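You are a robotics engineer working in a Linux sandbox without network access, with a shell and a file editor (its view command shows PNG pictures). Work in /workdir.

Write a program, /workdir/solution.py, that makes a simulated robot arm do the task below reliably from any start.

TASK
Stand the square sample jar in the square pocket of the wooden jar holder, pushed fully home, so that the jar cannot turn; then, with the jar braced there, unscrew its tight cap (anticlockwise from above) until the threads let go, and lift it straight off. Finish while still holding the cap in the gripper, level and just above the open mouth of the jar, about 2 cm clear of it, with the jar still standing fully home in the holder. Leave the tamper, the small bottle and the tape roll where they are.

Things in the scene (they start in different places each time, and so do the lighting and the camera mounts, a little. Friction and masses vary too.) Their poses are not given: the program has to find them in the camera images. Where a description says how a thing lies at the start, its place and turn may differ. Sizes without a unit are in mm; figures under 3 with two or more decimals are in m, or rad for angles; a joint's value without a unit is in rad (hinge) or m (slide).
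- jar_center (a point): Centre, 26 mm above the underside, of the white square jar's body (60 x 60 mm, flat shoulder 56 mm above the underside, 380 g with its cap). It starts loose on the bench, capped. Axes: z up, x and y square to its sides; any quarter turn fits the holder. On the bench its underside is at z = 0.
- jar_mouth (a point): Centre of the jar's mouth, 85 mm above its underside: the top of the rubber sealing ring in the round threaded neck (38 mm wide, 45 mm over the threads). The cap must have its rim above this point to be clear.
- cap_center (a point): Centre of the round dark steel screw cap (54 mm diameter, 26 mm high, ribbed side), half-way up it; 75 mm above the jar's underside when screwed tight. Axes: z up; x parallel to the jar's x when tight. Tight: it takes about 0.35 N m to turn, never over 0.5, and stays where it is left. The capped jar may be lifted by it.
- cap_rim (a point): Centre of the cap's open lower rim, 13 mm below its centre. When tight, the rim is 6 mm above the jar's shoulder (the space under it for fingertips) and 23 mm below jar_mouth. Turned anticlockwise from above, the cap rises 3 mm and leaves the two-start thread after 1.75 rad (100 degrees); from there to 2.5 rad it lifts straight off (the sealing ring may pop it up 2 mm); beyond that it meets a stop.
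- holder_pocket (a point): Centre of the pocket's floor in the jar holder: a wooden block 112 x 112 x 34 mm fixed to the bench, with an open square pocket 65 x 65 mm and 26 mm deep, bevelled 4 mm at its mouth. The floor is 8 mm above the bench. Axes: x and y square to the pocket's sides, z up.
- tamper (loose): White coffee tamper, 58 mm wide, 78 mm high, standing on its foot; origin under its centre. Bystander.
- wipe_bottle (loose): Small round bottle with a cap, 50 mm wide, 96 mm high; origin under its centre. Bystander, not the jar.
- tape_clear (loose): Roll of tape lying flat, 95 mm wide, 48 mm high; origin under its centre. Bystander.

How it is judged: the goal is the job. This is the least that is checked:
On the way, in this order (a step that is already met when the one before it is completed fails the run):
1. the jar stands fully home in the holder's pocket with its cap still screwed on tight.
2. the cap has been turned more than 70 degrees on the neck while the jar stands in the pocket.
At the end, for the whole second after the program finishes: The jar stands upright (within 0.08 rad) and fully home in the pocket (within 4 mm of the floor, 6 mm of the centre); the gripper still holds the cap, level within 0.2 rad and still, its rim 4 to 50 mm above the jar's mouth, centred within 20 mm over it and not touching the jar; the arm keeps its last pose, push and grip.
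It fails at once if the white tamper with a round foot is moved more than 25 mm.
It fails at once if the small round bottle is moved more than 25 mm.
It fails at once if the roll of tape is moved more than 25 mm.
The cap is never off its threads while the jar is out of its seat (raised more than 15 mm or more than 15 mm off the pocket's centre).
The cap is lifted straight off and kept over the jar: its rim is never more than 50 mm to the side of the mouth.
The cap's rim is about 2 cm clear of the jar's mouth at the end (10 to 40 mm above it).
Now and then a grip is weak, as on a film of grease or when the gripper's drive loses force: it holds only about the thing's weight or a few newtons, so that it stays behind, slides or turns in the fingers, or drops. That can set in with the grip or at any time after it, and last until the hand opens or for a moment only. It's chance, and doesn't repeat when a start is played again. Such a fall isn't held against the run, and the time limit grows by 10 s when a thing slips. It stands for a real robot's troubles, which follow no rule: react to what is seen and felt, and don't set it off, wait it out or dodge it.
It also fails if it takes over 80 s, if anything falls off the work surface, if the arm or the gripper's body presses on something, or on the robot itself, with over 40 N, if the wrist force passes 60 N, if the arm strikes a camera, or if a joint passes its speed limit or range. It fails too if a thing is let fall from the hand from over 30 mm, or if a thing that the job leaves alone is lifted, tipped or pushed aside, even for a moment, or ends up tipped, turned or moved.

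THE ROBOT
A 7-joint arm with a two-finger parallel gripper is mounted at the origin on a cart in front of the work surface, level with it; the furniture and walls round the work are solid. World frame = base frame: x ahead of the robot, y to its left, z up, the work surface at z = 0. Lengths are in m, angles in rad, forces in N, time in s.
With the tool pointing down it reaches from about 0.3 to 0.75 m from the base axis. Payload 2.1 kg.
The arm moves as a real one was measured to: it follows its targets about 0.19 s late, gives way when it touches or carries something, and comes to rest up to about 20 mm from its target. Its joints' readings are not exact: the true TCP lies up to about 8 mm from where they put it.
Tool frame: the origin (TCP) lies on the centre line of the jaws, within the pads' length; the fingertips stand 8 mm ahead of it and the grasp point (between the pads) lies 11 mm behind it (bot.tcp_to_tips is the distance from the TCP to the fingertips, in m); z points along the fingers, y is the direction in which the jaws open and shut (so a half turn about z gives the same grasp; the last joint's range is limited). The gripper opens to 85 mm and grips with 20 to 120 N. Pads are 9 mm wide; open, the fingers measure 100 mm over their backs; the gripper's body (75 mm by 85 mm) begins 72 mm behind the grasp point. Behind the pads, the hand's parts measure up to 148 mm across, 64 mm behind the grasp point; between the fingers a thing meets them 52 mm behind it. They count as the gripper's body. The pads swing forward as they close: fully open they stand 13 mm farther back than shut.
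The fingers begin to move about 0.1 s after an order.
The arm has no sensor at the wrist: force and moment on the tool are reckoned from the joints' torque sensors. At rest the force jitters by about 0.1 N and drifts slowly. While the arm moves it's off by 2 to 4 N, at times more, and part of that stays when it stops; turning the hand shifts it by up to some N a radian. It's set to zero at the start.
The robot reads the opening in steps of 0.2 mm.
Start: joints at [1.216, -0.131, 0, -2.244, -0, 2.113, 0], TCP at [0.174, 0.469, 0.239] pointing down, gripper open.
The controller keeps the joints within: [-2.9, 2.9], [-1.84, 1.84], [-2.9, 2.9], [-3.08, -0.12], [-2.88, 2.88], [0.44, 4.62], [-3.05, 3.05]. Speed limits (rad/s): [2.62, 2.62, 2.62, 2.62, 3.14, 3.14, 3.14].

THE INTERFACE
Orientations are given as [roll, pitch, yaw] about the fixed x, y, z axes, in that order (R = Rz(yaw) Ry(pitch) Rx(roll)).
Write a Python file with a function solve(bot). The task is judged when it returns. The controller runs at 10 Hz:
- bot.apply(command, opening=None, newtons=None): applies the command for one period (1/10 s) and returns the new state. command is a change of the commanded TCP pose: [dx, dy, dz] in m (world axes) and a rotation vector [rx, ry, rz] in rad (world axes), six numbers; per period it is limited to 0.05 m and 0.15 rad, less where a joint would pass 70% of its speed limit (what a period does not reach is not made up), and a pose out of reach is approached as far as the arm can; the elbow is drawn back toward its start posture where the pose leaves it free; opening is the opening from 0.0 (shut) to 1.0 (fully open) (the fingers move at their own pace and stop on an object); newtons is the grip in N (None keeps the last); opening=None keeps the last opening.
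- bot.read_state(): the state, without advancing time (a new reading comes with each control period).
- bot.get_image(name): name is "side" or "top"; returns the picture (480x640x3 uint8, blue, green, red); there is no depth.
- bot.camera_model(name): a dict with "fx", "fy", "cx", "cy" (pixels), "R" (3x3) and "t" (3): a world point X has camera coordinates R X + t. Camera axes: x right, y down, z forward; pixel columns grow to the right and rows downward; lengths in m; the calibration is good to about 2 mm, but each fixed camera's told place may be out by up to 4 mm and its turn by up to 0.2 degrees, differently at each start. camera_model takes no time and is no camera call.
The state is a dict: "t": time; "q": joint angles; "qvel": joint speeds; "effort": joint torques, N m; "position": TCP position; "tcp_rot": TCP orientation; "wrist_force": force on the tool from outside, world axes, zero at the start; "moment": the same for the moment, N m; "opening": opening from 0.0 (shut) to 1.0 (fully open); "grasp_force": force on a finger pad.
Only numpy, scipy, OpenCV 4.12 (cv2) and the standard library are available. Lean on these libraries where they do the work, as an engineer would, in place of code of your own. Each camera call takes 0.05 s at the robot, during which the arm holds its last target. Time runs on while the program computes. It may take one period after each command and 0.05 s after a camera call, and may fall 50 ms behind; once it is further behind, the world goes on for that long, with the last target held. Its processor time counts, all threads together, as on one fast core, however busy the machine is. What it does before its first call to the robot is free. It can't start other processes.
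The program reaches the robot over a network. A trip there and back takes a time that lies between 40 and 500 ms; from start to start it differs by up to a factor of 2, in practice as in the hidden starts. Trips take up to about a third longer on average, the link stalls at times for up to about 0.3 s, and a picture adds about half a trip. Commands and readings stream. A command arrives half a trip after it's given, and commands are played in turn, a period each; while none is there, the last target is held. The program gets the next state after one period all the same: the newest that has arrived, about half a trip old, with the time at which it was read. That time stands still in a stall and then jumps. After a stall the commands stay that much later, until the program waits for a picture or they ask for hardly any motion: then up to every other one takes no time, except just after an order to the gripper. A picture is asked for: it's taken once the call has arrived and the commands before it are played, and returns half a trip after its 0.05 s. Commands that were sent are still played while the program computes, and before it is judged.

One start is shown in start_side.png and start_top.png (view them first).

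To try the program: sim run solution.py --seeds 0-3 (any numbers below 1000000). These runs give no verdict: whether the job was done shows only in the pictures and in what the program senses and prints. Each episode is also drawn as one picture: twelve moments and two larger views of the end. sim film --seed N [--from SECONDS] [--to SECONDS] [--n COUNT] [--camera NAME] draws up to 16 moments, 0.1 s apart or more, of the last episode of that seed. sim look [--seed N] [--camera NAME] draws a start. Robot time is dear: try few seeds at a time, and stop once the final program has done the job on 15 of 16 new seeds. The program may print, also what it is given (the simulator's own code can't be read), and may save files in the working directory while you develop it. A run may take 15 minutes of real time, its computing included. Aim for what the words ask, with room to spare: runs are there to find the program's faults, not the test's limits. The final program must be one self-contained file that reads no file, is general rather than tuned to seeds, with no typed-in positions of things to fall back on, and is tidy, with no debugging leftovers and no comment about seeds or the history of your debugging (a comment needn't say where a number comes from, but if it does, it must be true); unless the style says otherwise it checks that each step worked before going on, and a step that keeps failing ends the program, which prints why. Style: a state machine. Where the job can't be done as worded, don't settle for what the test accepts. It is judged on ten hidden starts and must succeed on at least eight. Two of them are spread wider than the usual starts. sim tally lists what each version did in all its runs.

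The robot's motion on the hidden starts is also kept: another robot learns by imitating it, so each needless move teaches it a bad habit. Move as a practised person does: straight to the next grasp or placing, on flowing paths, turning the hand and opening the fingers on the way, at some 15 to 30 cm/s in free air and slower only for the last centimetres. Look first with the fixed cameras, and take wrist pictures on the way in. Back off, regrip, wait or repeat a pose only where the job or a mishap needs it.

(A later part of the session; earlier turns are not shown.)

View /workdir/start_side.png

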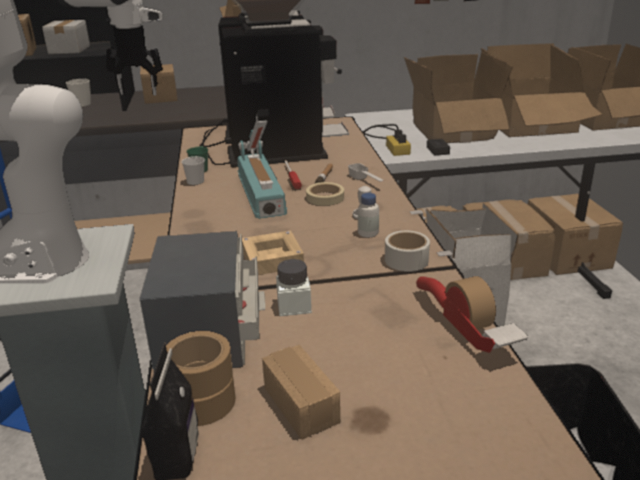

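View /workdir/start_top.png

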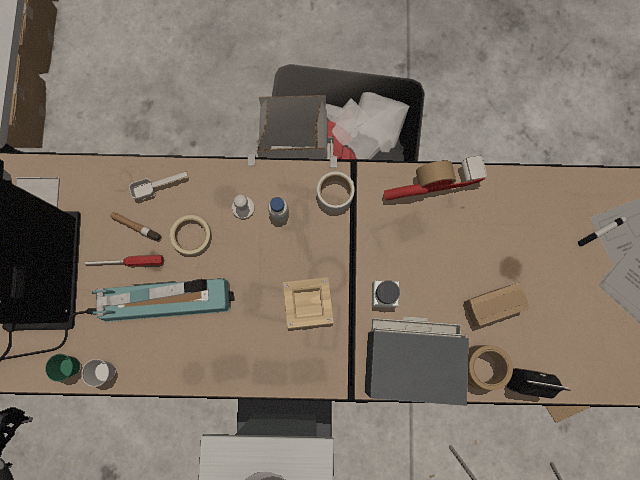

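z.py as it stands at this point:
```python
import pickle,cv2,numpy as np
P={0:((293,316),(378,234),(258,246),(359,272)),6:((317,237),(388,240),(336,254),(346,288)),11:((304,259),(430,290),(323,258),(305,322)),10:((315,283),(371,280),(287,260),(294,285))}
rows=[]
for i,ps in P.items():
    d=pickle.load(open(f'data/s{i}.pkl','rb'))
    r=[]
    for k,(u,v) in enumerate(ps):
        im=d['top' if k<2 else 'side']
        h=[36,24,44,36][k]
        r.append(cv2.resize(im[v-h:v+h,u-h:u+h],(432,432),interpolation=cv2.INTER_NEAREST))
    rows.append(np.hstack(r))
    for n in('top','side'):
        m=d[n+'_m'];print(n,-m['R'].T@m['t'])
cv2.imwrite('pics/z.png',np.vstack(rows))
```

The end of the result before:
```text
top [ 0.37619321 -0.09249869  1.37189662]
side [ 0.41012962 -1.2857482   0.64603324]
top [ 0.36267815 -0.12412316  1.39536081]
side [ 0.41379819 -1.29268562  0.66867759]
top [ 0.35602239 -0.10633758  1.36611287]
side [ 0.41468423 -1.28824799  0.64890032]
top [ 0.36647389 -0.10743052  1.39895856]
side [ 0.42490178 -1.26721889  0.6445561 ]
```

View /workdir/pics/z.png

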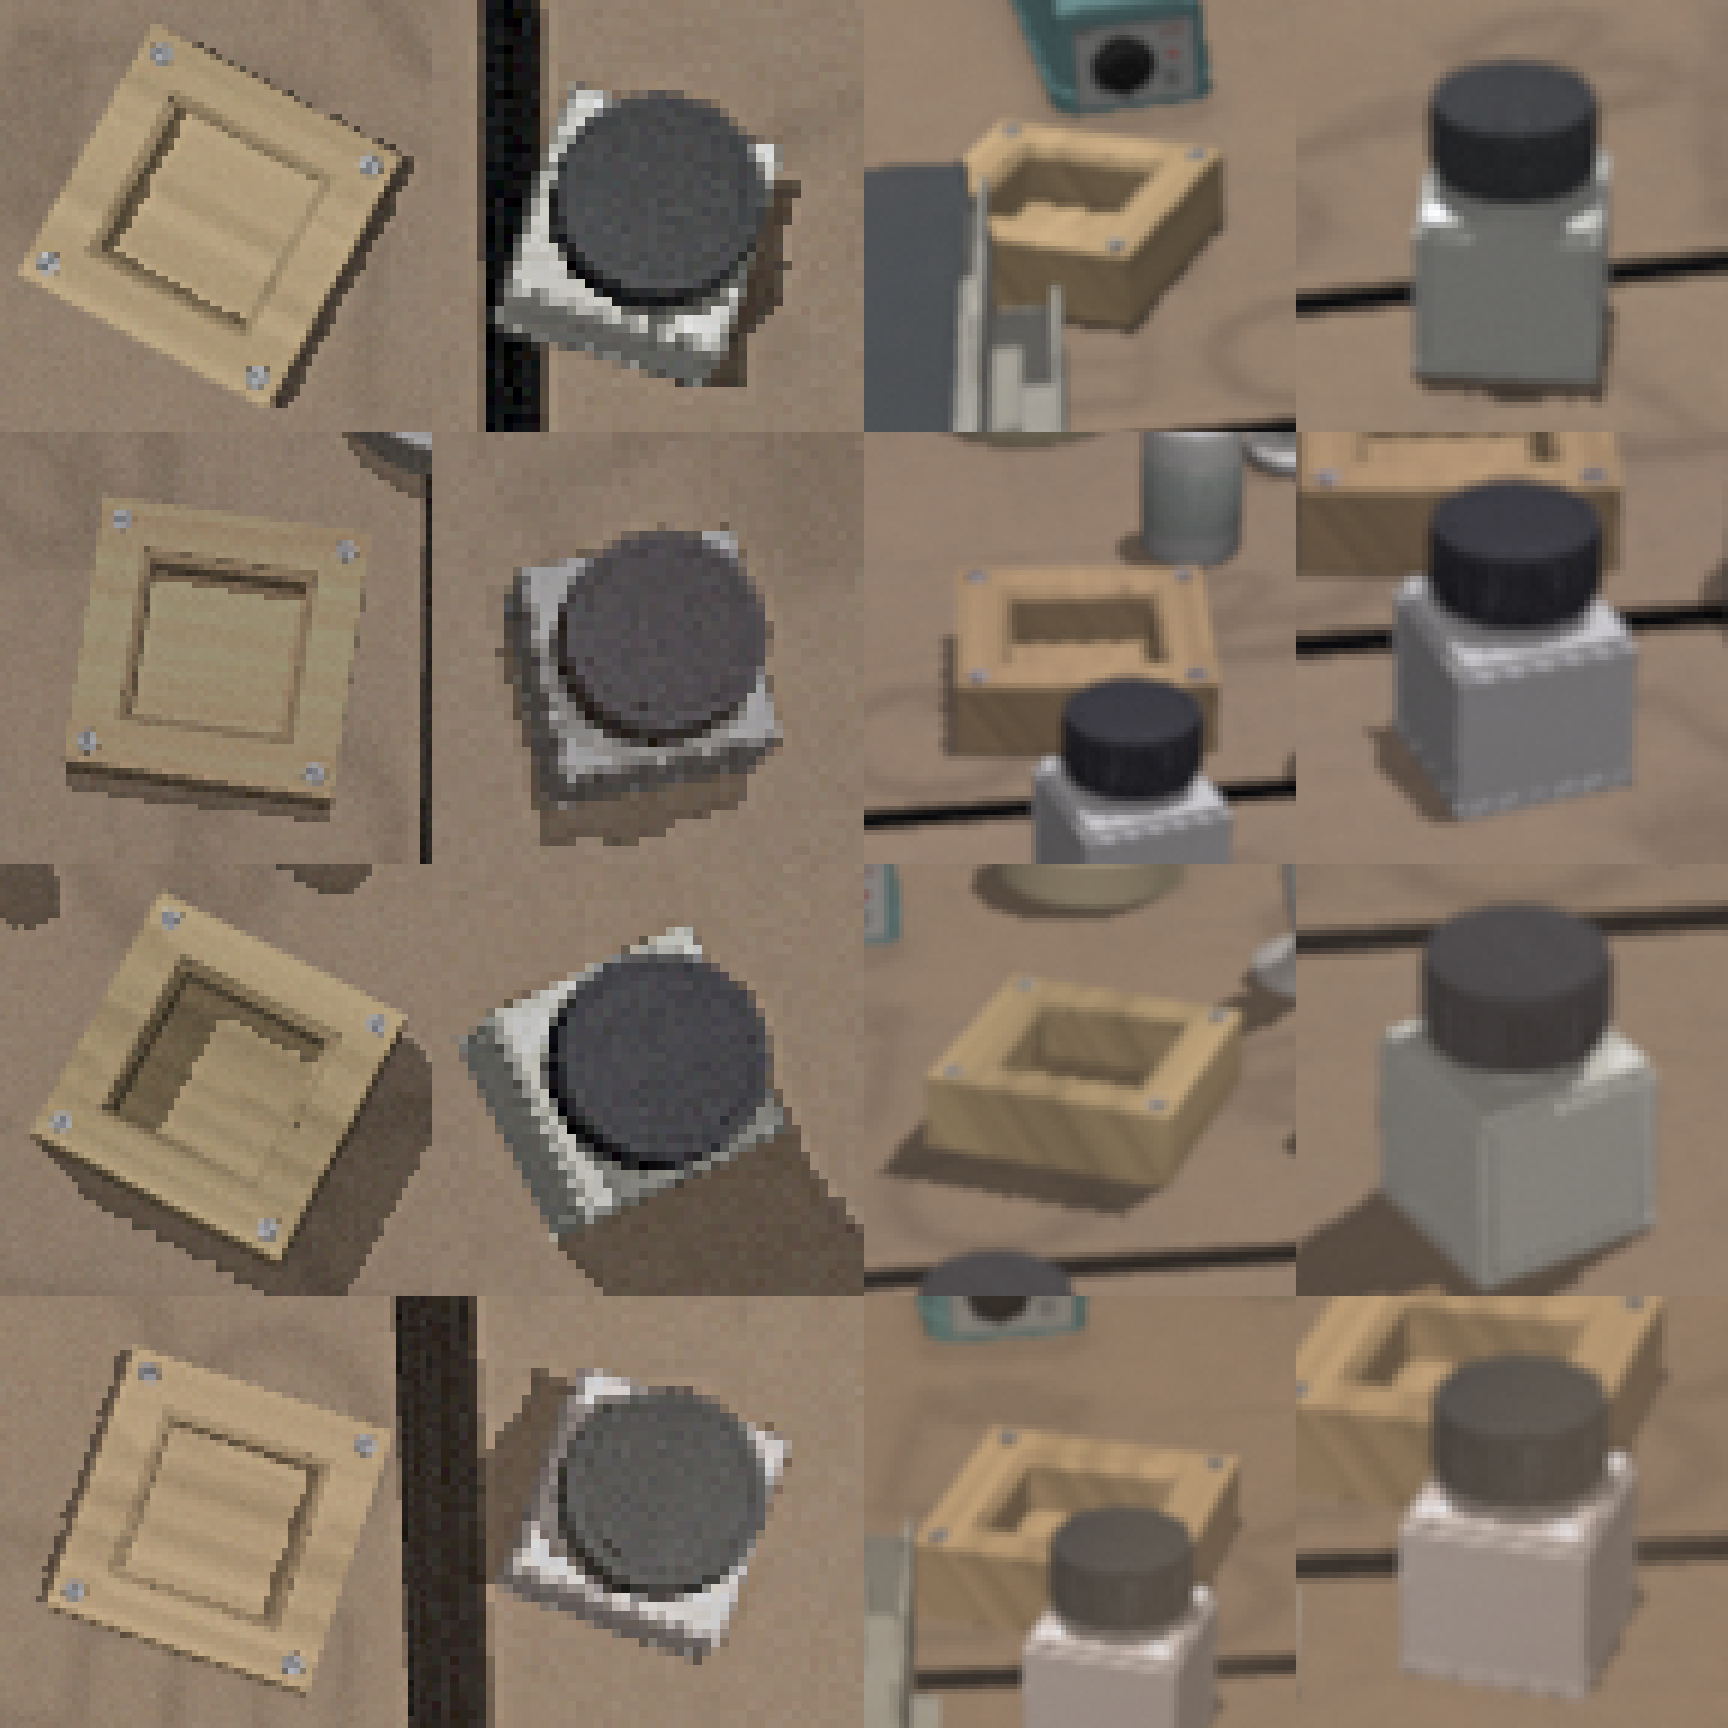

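```bash
cd /workdir; cat > vis.py <<'E'
import numpy as np, cv2
from scipy.optimize import least_squares
from scipy.ndimage import map_coordinates

JAR_W, JAR_SHOULDER, JAR_CHAMFER = 0.060, 0.056, 0.003
CAP_R, CAP_BOTTOM, CAP_TOP = 0.027, 0.062, 0.088
HOLDER_W, HOLDER_TOP, POCKET_W, POCKET_FLOOR = 0.112, 0.034, 0.065, 0.008
SCREW = 0.046
AREA = (0.27, 0.80, -0.45, 0.40)
CELL = 0.0025

def rot2(a):
    return np.array([[np.cos(a), -np.sin(a)], [np.sin(a), np.cos(a)]])

def place(points, pose):
    """pose x,y,z,yaw"""
    return np.column_stack([points[:, :2] @ rot2(pose[3]).T, points[:, 2]]) + pose[:3]

class View:
    def __init__(self, image, model):
        self.K = np.array([[model['fx'], 0, model['cx']], [0, model['fy'], model['cy']], [0, 0, 1.]])
        self.R, self.t = np.array(model['R']), np.array(model['t'])
        self.eye = -self.R.T @ self.t
        b, g, r = cv2.split(np.log(image.astype(np.float32) + 12))
        self.light = (b + g + r) / 3
        self.warm = r - b
        self.yellow = g - b
    def project(self, P):
        p = (np.asarray(P) @ self.R.T + self.t) @ self.K.T
        return p[..., :2] / p[..., 2:]
    def plan(self, channel, z):
        x0, x1, y0, y1 = AREA
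        H = self.K @ np.column_stack([self.R[:, 0] * CELL, self.R[:, 1] * CELL, self.R @ [x0, y0, z] + self.t])
        return cv2.warpPerspective(channel, H, (int((x1 - x0) / CELL), int((y1 - y0) / CELL)),
                                   flags=cv2.INTER_LINEAR | cv2.WARP_INVERSE_MAP, borderMode=cv2.BORDER_REPLICATE)
    def sample(self, channel, uv):
        return map_coordinates(channel, [uv[..., 1], uv[..., 0]], order=1, mode='nearest')

def kernel(mask):
    return (mask / mask.sum()).astype(np.float32)
_g = np.arange(-30, 31) * CELL
GX, GY = np.meshgrid(_g, _g)
def mean_over(plan, mask):
    return cv2.filter2D(plan, -1, kernel(mask), borderType=cv2.BORDER_REPLICATE)
def cell_xy(score):
    _, best, _, (i, j) = cv2.minMaxLoc(score)
    return best, np.array([AREA[0] + i * CELL, AREA[2] + j * CELL])

def holder_guess(top):
    y = top.plan(top.yellow, HOLDER_TOP); l = top.plan(top.light, HOLDER_TOP)
    bench = np.median(y)
    wood = np.clip((y - bench) / 0.08, 0, 1) + 0.5*np.clip((l - np.median(l)) / 0.15, 0, 1)
    best = []
    for yaw in np.arange(0, np.pi / 2, np.pi / 24):
        u = abs(GX * np.cos(yaw) + GY * np.sin(yaw)); v = abs(-GX * np.sin(yaw) + GY * np.cos(yaw))
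        d = np.maximum(u, v)
        k = kernel((d > 0.040) & (d < 0.054)) - kernel((d > 0.058) & (d < 0.068)&(np.minimum(u,v)<0.056))
        s, xy = cell_xy(cv2.filter2D(wood, -1, k, borderType=cv2.BORDER_REPLICATE))
        best.append((s, *xy, 0, yaw))
    b = max(best)
    return b[0], np.array(b[1:])
E
cat > t1.py <<'E'
import pickle,time,vis,cv2,numpy as np
from vis import *
L=[]
for i in range(20):
    d=pickle.load(open(f'data/s{i}.pkl','rb'))
    t=time.process_time()
    top=View(d['top'],d['top_m'])
    s,p=holder_guess(top)
    print(i,round(s,2),p.round(3),round(time.process_time()-t,3))
    if i in(0,6,11,13,17,10):
        f=lambda a,k:np.clip(128+(a-np.median(a))*k,0,255).astype(np.uint8)
        L.append(np.vstack([f(top.plan(c,0.034),k) for c,k in((top.yellow,600),(top.warm,400),(top.light,200))]))
cv2.imwrite('pics/z.png',cv2.resize(np.hstack(L),None,fx=1.4,fy=1.4))
E
python3 t1.py
```

View /workdir/pics/z.png

```text
0 1.28 [ 0.445 -0.028  0.     1.047] 0.043
1 1.24 [ 0.52  -0.01   0.     0.393] 0.039
2 1.23 [ 0.585 -0.033  0.     1.178] 0.039
3 1.21 [ 0.5   -0.135  0.     0.131] 0.038
4 1.15 [0.592 0.05  0.    1.178] 0.038
5 1.11 [ 0.62  -0.065  0.     1.309] 0.039
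6 0.98 [ 0.615 -0.107  0.     1.44 ] 0.039
7 1.22 [ 0.47  -0.128  0.     1.309] 0.038
8 1.07 [ 0.428 -0.09   0.     0.262] 0.038
9 1.21 [ 0.488 -0.182  0.     0.262] 0.038
10 1.11 [ 0.505 -0.112  0.     1.178] 0.038
11 1.15 [ 0.588 -0.065  0.     1.047] 0.038
12 1.25 [ 0.585 -0.055  0.     1.309] 0.036
13 1.0 [ 0.595 -0.028  0.     1.309] 0.037
14 1.02 [ 0.625 -0.01   0.     0.393] 0.039
15 0.97 [ 0.575 -0.12   0.     1.178] 0.038
16 1.21 [ 0.548 -0.098  0.     1.44 ] 0.038
17 1.13 [ 0.588 -0.088  0.     1.44 ] 0.037
18 1.2 [ 0.595 -0.052  0.     1.178] 0.038
19 1.27 [ 0.55  -0.015  0.     1.178] 0.038
```

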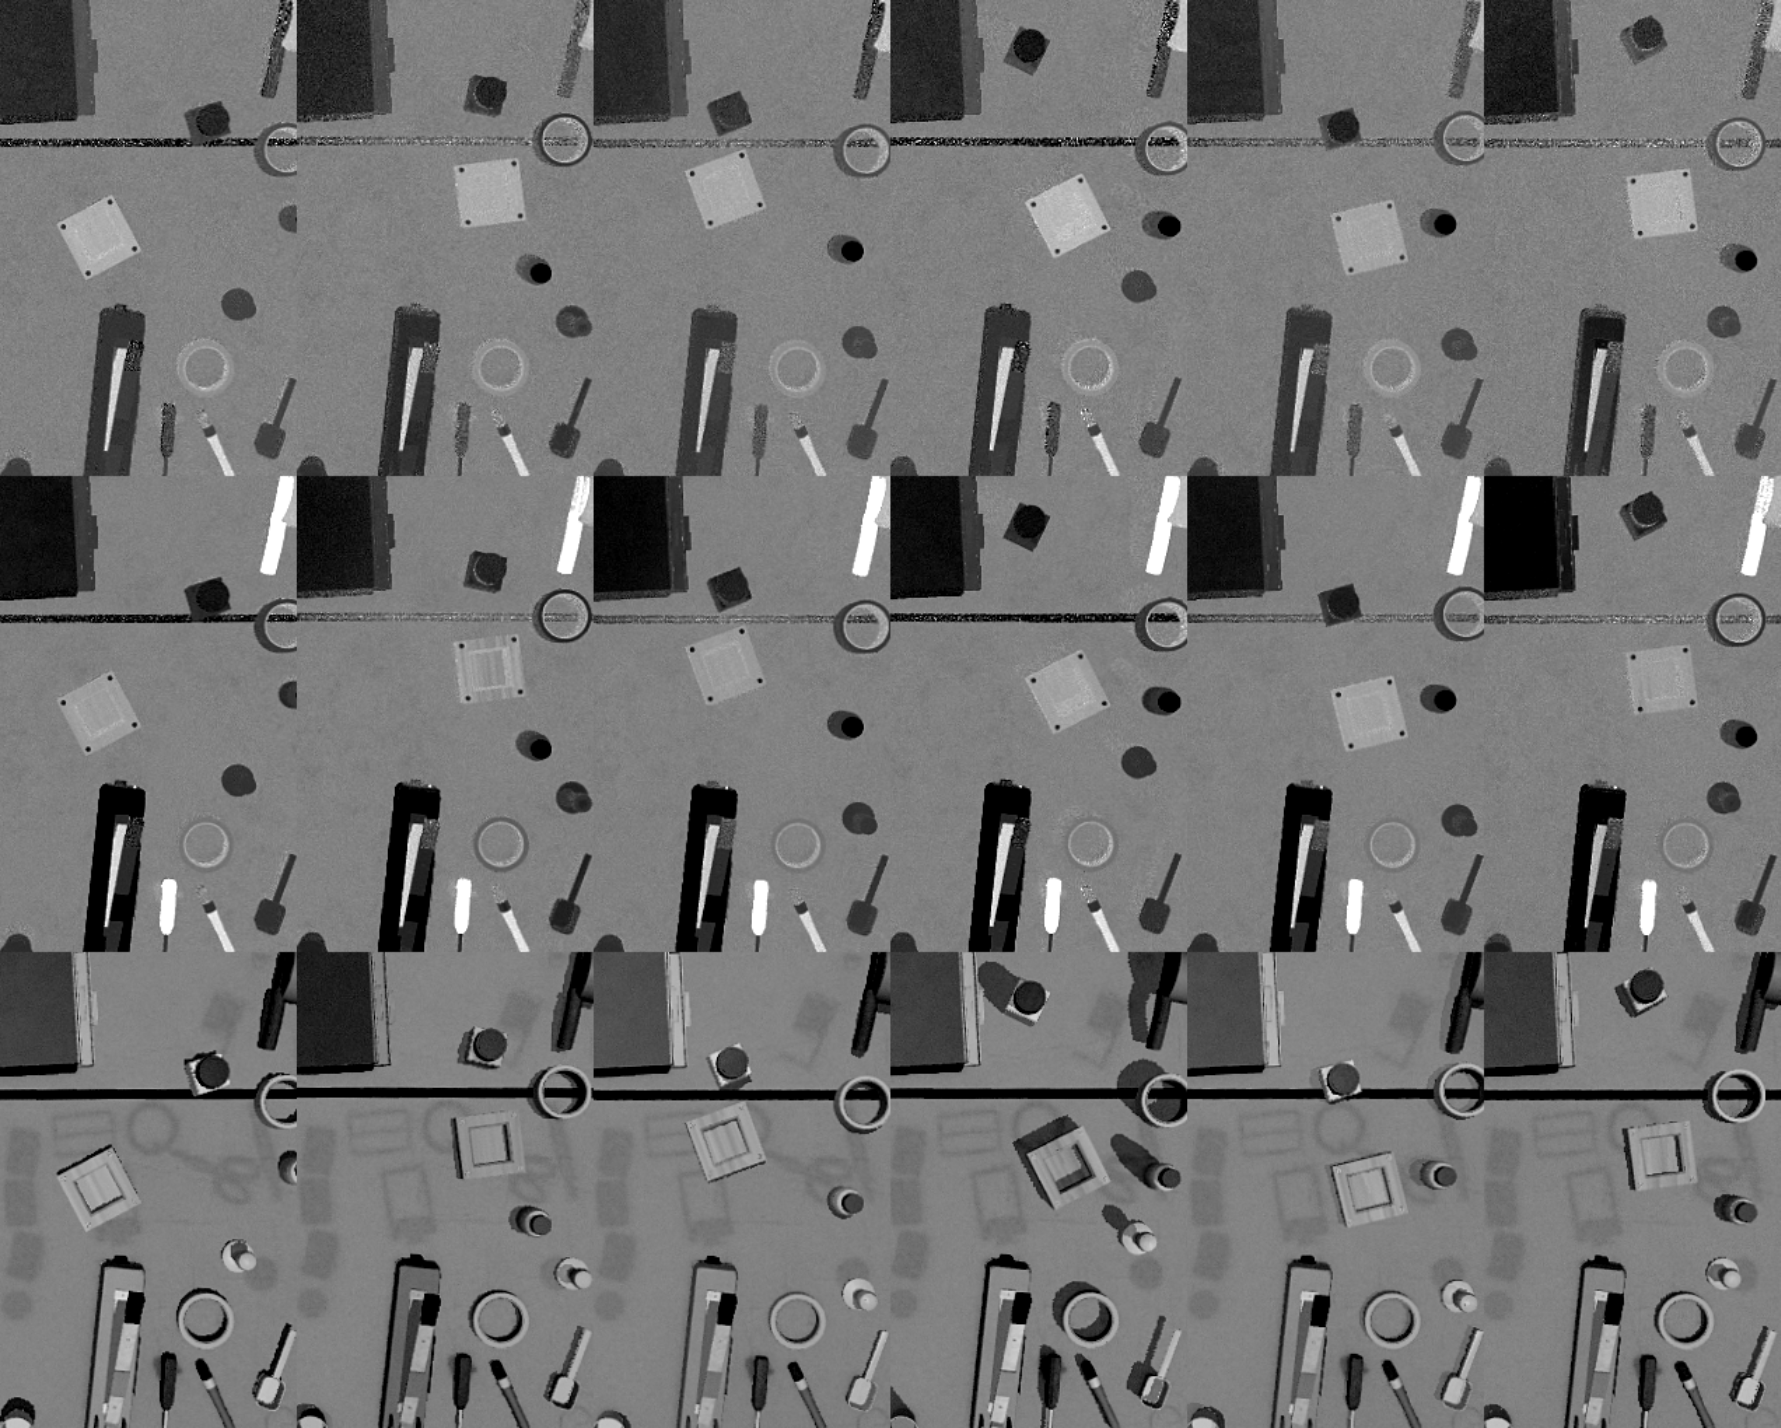

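```bash
cd /workdir; cat >> vis.py <<'E'

def ring(radius, z, n=32):
    a = np.arange(n) * 2 * np.pi / n
    return np.column_stack([radius * np.cos(a), radius * np.sin(a), np.full(n, z)])
def square(half, z, cut=0.0):
    return np.array([(sx * a, sy * b, z) for sx in (-1, 1) for sy in (-1, 1)
                     for a, b in {(half, half - cut), (half - cut, half)}])
HOLDER = np.vstack([square(HOLDER_W / 2, 0), square(HOLDER_W / 2, HOLDER_TOP)])
BODY = np.vstack([square(0.028, 0, 0.002),square(0.030, 0.002, 0.002), square(0.030, 0.052, 0.002), square(0.027, JAR_SHOULDER, 0.002)])
CAP = np.vstack([ring(CAP_R, CAP_BOTTOM), ring(CAP_R, CAP_TOP-0.001)])

def hull(view, solid, pose):
    return cv2.convexHull(view.project(place(solid, pose)).astype(np.float32))

def outline(view, solid, pose, hidden_by=(), n=80):
    """n points evenly along silhouette, in the solid's frame, + outward normals in picture"""
    uv = view.project(place(solid, pose))
    i = cv2.convexHull(uv.astype(np.float32), returnPoints=False)[:, 0]
    i = np.append(i, i[0])
    d = np.diff(uv[i], axis=0); length = np.linalg.norm(d, axis=1)
    s = np.append(0, np.cumsum(length)); at = (np.arange(n) + 0.5) / n * s[-1]
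    k = np.searchsorted(s, at) - 1
    f = ((at - s[k]) / length[k])[:, None]
    pts = solid[i[k]] * (1 - f) + solid[i[k + 1]] * f
    normal = np.column_stack([d[k, 1], -d[k, 0]]) / length[k, None]
    px = view.project(place(pts, pose))
    keep = np.ones(n, bool)
    for h in hidden_by:
        keep &= [cv2.pointPolygonTest(h, (float(u), float(v)), True) < -1.5 for u, v in px]
    return pts[keep], normal[keep]

def find_edges(view, channel, px, normal, reach, floor):
    s = np.arange(-reach, reach + 0.01, 0.25)
    tangent = normal[:, ::-1] * [1, -1]
    line = px[:, None] + s[None, :, None] * normal[:, None]
    rise = sum(view.sample(channel, line + (0.8 * normal + k * tangent)[:, None]) - view.sample(channel, line + (-0.8 * normal + k * tangent)[:, None]) for k in (-0.7, 0.7)) / 2
    peak = rise.max(axis=1)
    w = np.clip(rise - 0.7 * peak[:, None], 0, None) * (abs(s[None] - s[rise.argmax(axis=1), None]) < 1.3) + 1e-9
    at = (w * s).sum(1) / w.sum(1)
    return px + at[:, None] * normal, np.clip(peak / floor - 0.3, 0, 1)

def fit(view, parts, pose, free, reaches=(4, 2.5, 1.5)):
    """parts(pose)-> list of (pts, normal, channel, floor)"""
    pose = np.array(pose, float)
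    for reach in reaches:
        P, N, T, W = [], [], [], []
        for pts, normal, channel, floor in parts(view, pose):
            t, w = find_edges(view, channel, view.project(place(pts, pose)), normal, reach, floor)
            P.append(pts); N.append(normal); T.append(t); W.append(w)
        P, N, T, W = map(np.concatenate, (P, N, T, W))
        def res(x):
            return W * ((view.project(place(P, pose + x @ free)) - T) * N).sum(1)
        r = least_squares(res, np.zeros(len(free)), loss='cauchy', f_scale=0.4, max_nfev=8, xtol=1e-3, ftol=1e-3)
        pose = pose + r.x @ free
    return pose, np.mean((W > 0.5) & (abs(r.fun) < 0.7))
PLANAR = np.array([[.002, 0, 0, 0], [0, .002, 0, 0], [0, 0, 0, 0.05]])
def holder_parts(view, pose):
    return [(*outline(view, HOLDER, pose, n=120), -view.yellow, 0.05)]
def jar_parts(view, pose):
    return [(*outline(view, BODY, pose, [hull(view, CAP, pose)]), view.warm, 0.1),
            (*outline(view, CAP, pose, n=48), view.light, 0.15)]

def jar_guess(top):
    l = top.plan(top.light, CAP_TOP); w = top.plan(top.warm, CAP_TOP)
    r = np.hypot(GX, GY)
    grey = np.clip((np.median(w) - w) / 0.15, 0, 1)
    dark = np.clip((np.median(l) - l) / 0.25, 0, 1)
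    s, xy = cell_xy(mean_over(grey * dark, r < 0.025) - mean_over(grey*dark, (r > 0.031) & (r < 0.045)))
    return s, xy
def jar_yaw(views, poses):
    def score(yaw):
        t = 0
        for v, p in zip(views, poses):
            p = np.append(p[:3], yaw)
            pts, n = outline(v, BODY, p)
            px = v.project(place(pts, p))
            t += np.clip((v.sample(v.warm, px + 1.5*n) - v.sample(v.warm, px - 1.5*n)) / 0.15, 0, 1).mean()
        return t
    return max(np.arange(0, np.pi / 2, np.pi / 24), key=score)
def draw(img, view, solids, pose, h=36, S=6):
    c = view.project(pose[:3] + [0, 0, 0.035]); u, v = np.round(c).astype(int)
    im = cv2.resize(img[v-h:v+h, u-h:u+h], None, fx=S, fy=S, interpolation=cv2.INTER_CUBIC)
    for s in solids:
        p = (hull(view, s, pose) - [u-h, v-h] + 0.5) * S - 0.5
        cv2.polylines(im, [np.round(p*16).astype(np.int32)], True, (0, 255, 0), 1, cv2.LINE_AA, 4)
    return im
E
cat > t1.py <<'E'
import pickle,time,vis,cv2,numpy as np
from vis import *
L=[]
np.set_printoptions(suppress=True,precision=1,linewidth=200)
U=np.array([1e3,1e3,1e3,57.3])
for i in range(20):
    d=pickle.load(open(f'data/s{i}.pkl','rb'))
    t=time.process_time()
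    top=View(d['top'],d['top_m']);side=View(d['side'],d['side_m'])
    s,p=holder_guess(top)
    h,q=fit(top,holder_parts,p,PLANAR)
    s2,xy=jar_guess(top)
    j=np.array([*xy,0,0]); j[3]=jar_yaw([top],[j])
    j,qj=fit(top,jar_parts,j,PLANAR)
    t=time.process_time()-t
    SIDE=np.array([[.002, 0, 0, 0], [0, 0,.002, 0], [0, 0, 0, 0.05]])
    hs,qs=fit(side,holder_parts,h,SIDE,(6,4,2.5,1.5))
    js,qjs=fit(side,jar_parts,j,SIDE,(6,4,2.5,1.5))
    print(i,h*U,'%.2f'%q,(hs-h)*U,'%.2f |'%qs,j*U,'%.2f %.2f'%(s2,qj),(js-j)*U,'%.2f'%qjs,round(t,3))
    if i in(0,6,11,10):
        L.append(np.hstack([draw(d['top'],top,[HOLDER],h),draw(d['top'],top,[BODY,CAP],j,24,9),draw(d['side'],side,[HOLDER],hs),draw(d['side'],side,[BODY,CAP],js)]))
cv2.imwrite('pics/z.png',np.vstack(L))
E
python3 t1.py
```

View /workdir/pics/z.png

```text
0 [445.8 -26.8   0.   62.1] 1.00 [-4.2  0.   0.7  0.6] 0.62 | [ 639.9 -232.     0.    73.1] 0.80 0.78 [-3.7  0.  -0.6  0.4] 0.66 0.068
1 [520.8 -10.3   0.   25.7] 0.99 [ 6.1  0.  -4.2 -0. ] 0.88 | [723.7  27.6   0.   35.4] 0.76 0.19 [5.2 0.  7.2 7.7] 0.25 0.063
2 [585.2 -32.9   0.   66.5] 1.00 [-5.   0.   3.   1.3] 0.88 | [ 488.8 -385.8    0.    25. ] 0.94 0.89 [-2.4  0.   2.3  0. ] 0.57 0.061
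3 [ 500.8 -135.9    0.     4.8] 0.93 [ 2.7  0.  -1.8 -0. ] 0.64 | [ 579.5 -348.8    0.     5.9] 0.81 1.00 [ 1.2  0.  -1.3 -1.8] 0.79 0.059
4 [593.7  52.    0.   65.8] 0.99 [1.6 0.  0.2 0.8] 0.95 | [ 539.2 -384.3    0.    65.3] 0.81 1.00 [ 4.4  0.  -3.1  0.7] 0.81 0.059
5 [621.5 -65.2   0.   77.7] 0.97 [-2.1  0.   3.8  0.3] 0.90 | [ 508.5 -389.6    0.    74.4] 0.77 1.00 [-0.5  0.   1.4  1.1] 0.76 0.06
6 [ 615.7 -106.8    0.    82.9] 0.96 [ 1.   0.   3.6 -0.3] 0.79 | [ 605.9 -280.1    0.    12.3] 0.80 1.00 [ 0.9  0.   2.5 -0.2] 0.79 0.058
7 [ 470.  -127.9    0.    74.2] 0.97 [-5.6  0.   0.7  0. ] 0.61 | [ 583.  -275.7    0.    26.3] 0.85 1.00 [-4.7  0.  -0.9  0. ] 0.81 0.059
8 [428.6 -90.2   0.   16.5] 1.00 [ 2.9  0.  -2.7 -0.5] 0.50 | [ 633.9 -330.7    0.    29.7] 0.84 0.99 [ 3.3  0.  -3.9 -0.5] 0.71 0.059
9 [ 487.7 -181.8    0.    15.6] 0.94 [-9.1  0.   1.4  0.2] 0.74 | [ 622.  -280.7    0.    49.7] 0.83 1.00 [-8.9  0.  -0.2  0.2] 0.91 0.06
10 [ 505.5 -113.1    0.    69.7] 0.97 [-2.1  0.   4.1  1. ] 0.57 | [ 511.3 -248.2    0.    68.1] 0.91 0.99 [-1.8  0.   1.9 -0.8] 0.83 0.062
11 [587.8 -65.8   0.   63. ] 1.00 [3.9 0.  4.1 0.2] 0.94 | [ 512.3 -361.     0.    25.3] 0.90 1.00 [5.9 0.  4.3 2.1] 0.68 0.06
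12 [585.6 -55.6   0.   71.5] 1.00 [-5.7  0.  -0.4  1.1] 0.95 | [ 511.8 -407.9    0.    61.8] 0.79 1.00 [-2.7  0.  -1.6  1.2] 0.70 0.06
13 [596.  -26.2   0.   76.3] 0.94 [-4.5  0.   2.2  0.4] 0.68 | [ 541.6 -220.3    0.    75. ] 0.86 0.98 [-3.4  0.   0.6 -0.7] 0.64 0.057
14 [627.6  -9.3   0.   20.8] 0.99 [-0.   0.  -4.6 -0.6] 0.88 | [ 545.4 -240.2    0.    80.4] 0.90 0.98 [-0.   0.  -5.9 -1.1] 0.71 0.059
15 [ 577.  -119.4    0.    63.9] 0.98 [-0.9  0.  -2.   0.4] 0.64 | [ 515.9 -263.9    0.    83.9] 0.86 0.96 [ 0.1  0.  -2.6 -0.5] 0.82 0.057
16 [550.  -96.8   0.   81.3] 1.00 [ 1.2  0.   0.2 -0.2] 0.94 | [705.2   6.3   0.   30.8] 0.78 0.27 [  1.8   0.    7.1 -32.6] 0.33 0.061
17 [588.3 -87.7   0.   82.5] 0.95 [ 0.1  0.  -4.2 -0.4] 0.93 | [ 553.5 -380.5    0.    62.5] 0.81 1.00 [ 1.2  0.  -6.1 -1. ] 0.68 0.058
18 [596.3 -51.7   0.   66. ] 0.99 [-3.2  0.   3.3  0.5] 0.93 | [ 643.2 -287.9    0.    57.6] 0.91 1.00 [-2.   0.   0.9  1. ] 0.70 0.059
19 [550.9 -13.9   0.   64.9] 1.00 [-2.5  0.  -2.3  0.5] 0.94 | [ 587.9 -276.2    0.    45.3] 0.87 0.96 [-1.   0.  -4.2 -4.1] 0.70 0.057
```

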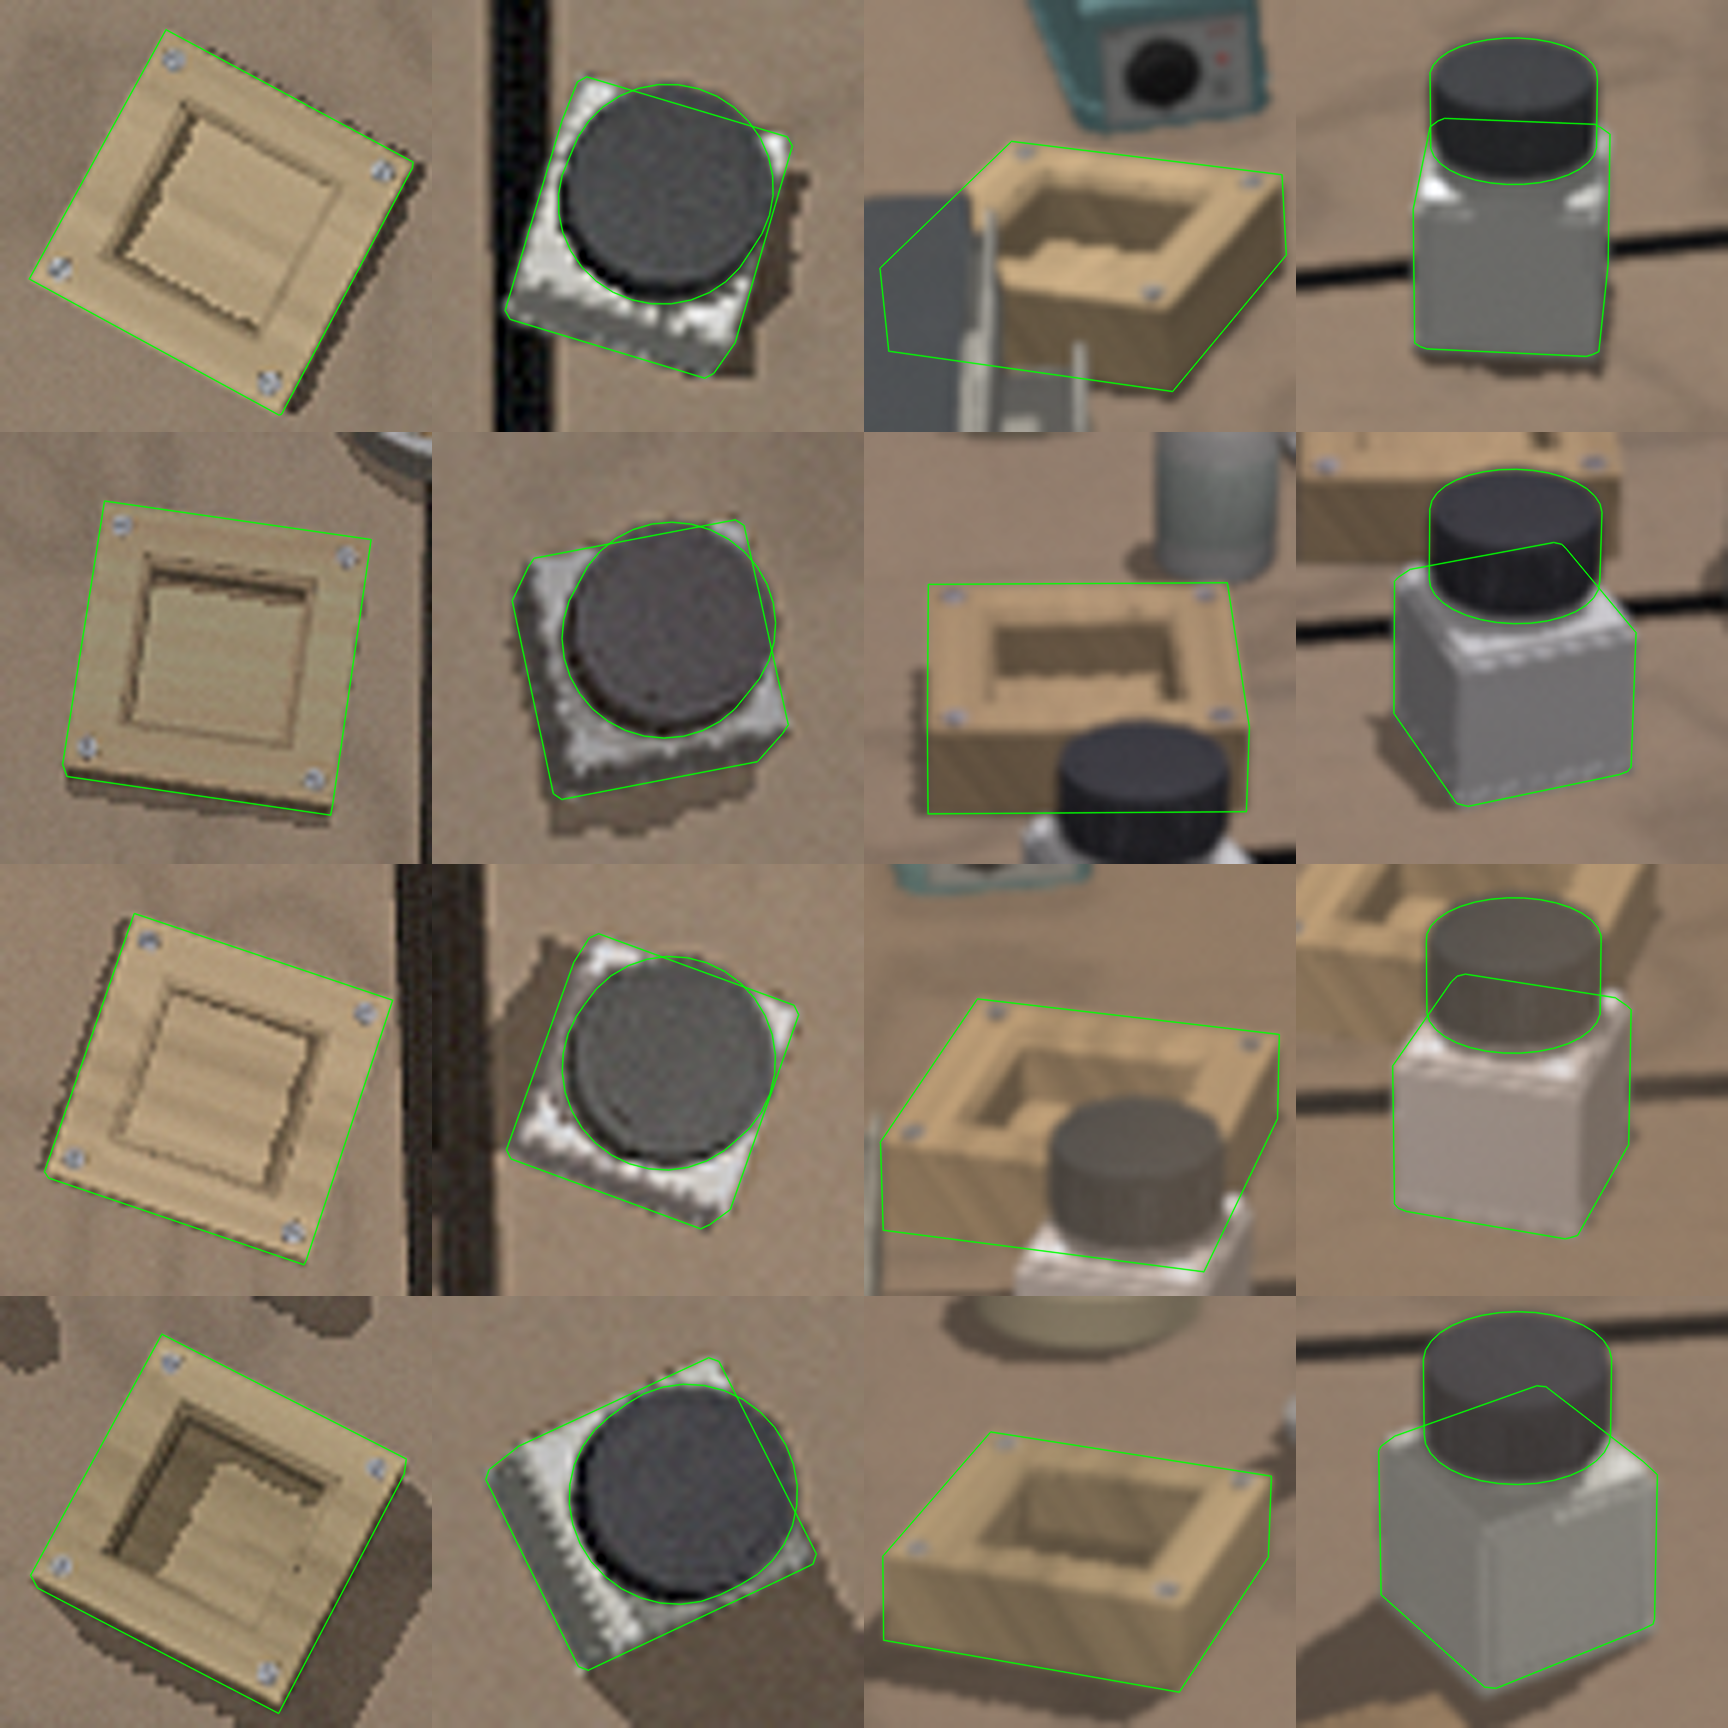

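```bash
cd /workdir; cat > z.py <<'E'
import pickle,cv2,numpy as np
from vis import *
d=pickle.load(open('data/s9.pkl','rb'))
a=cv2.resize(d['top'][260:420,310:500],None,fx=5,fy=5,interpolation=cv2.INTER_CUBIC)
b=cv2.resize(d['side'][220:380,130:320],None,fx=5,fy=5,interpolation=cv2.INTER_CUBIC)
cv2.imwrite('pics/z.png',np.hstack([a,b]))
E
python3 z.py
```

View /workdir/pics/z.png

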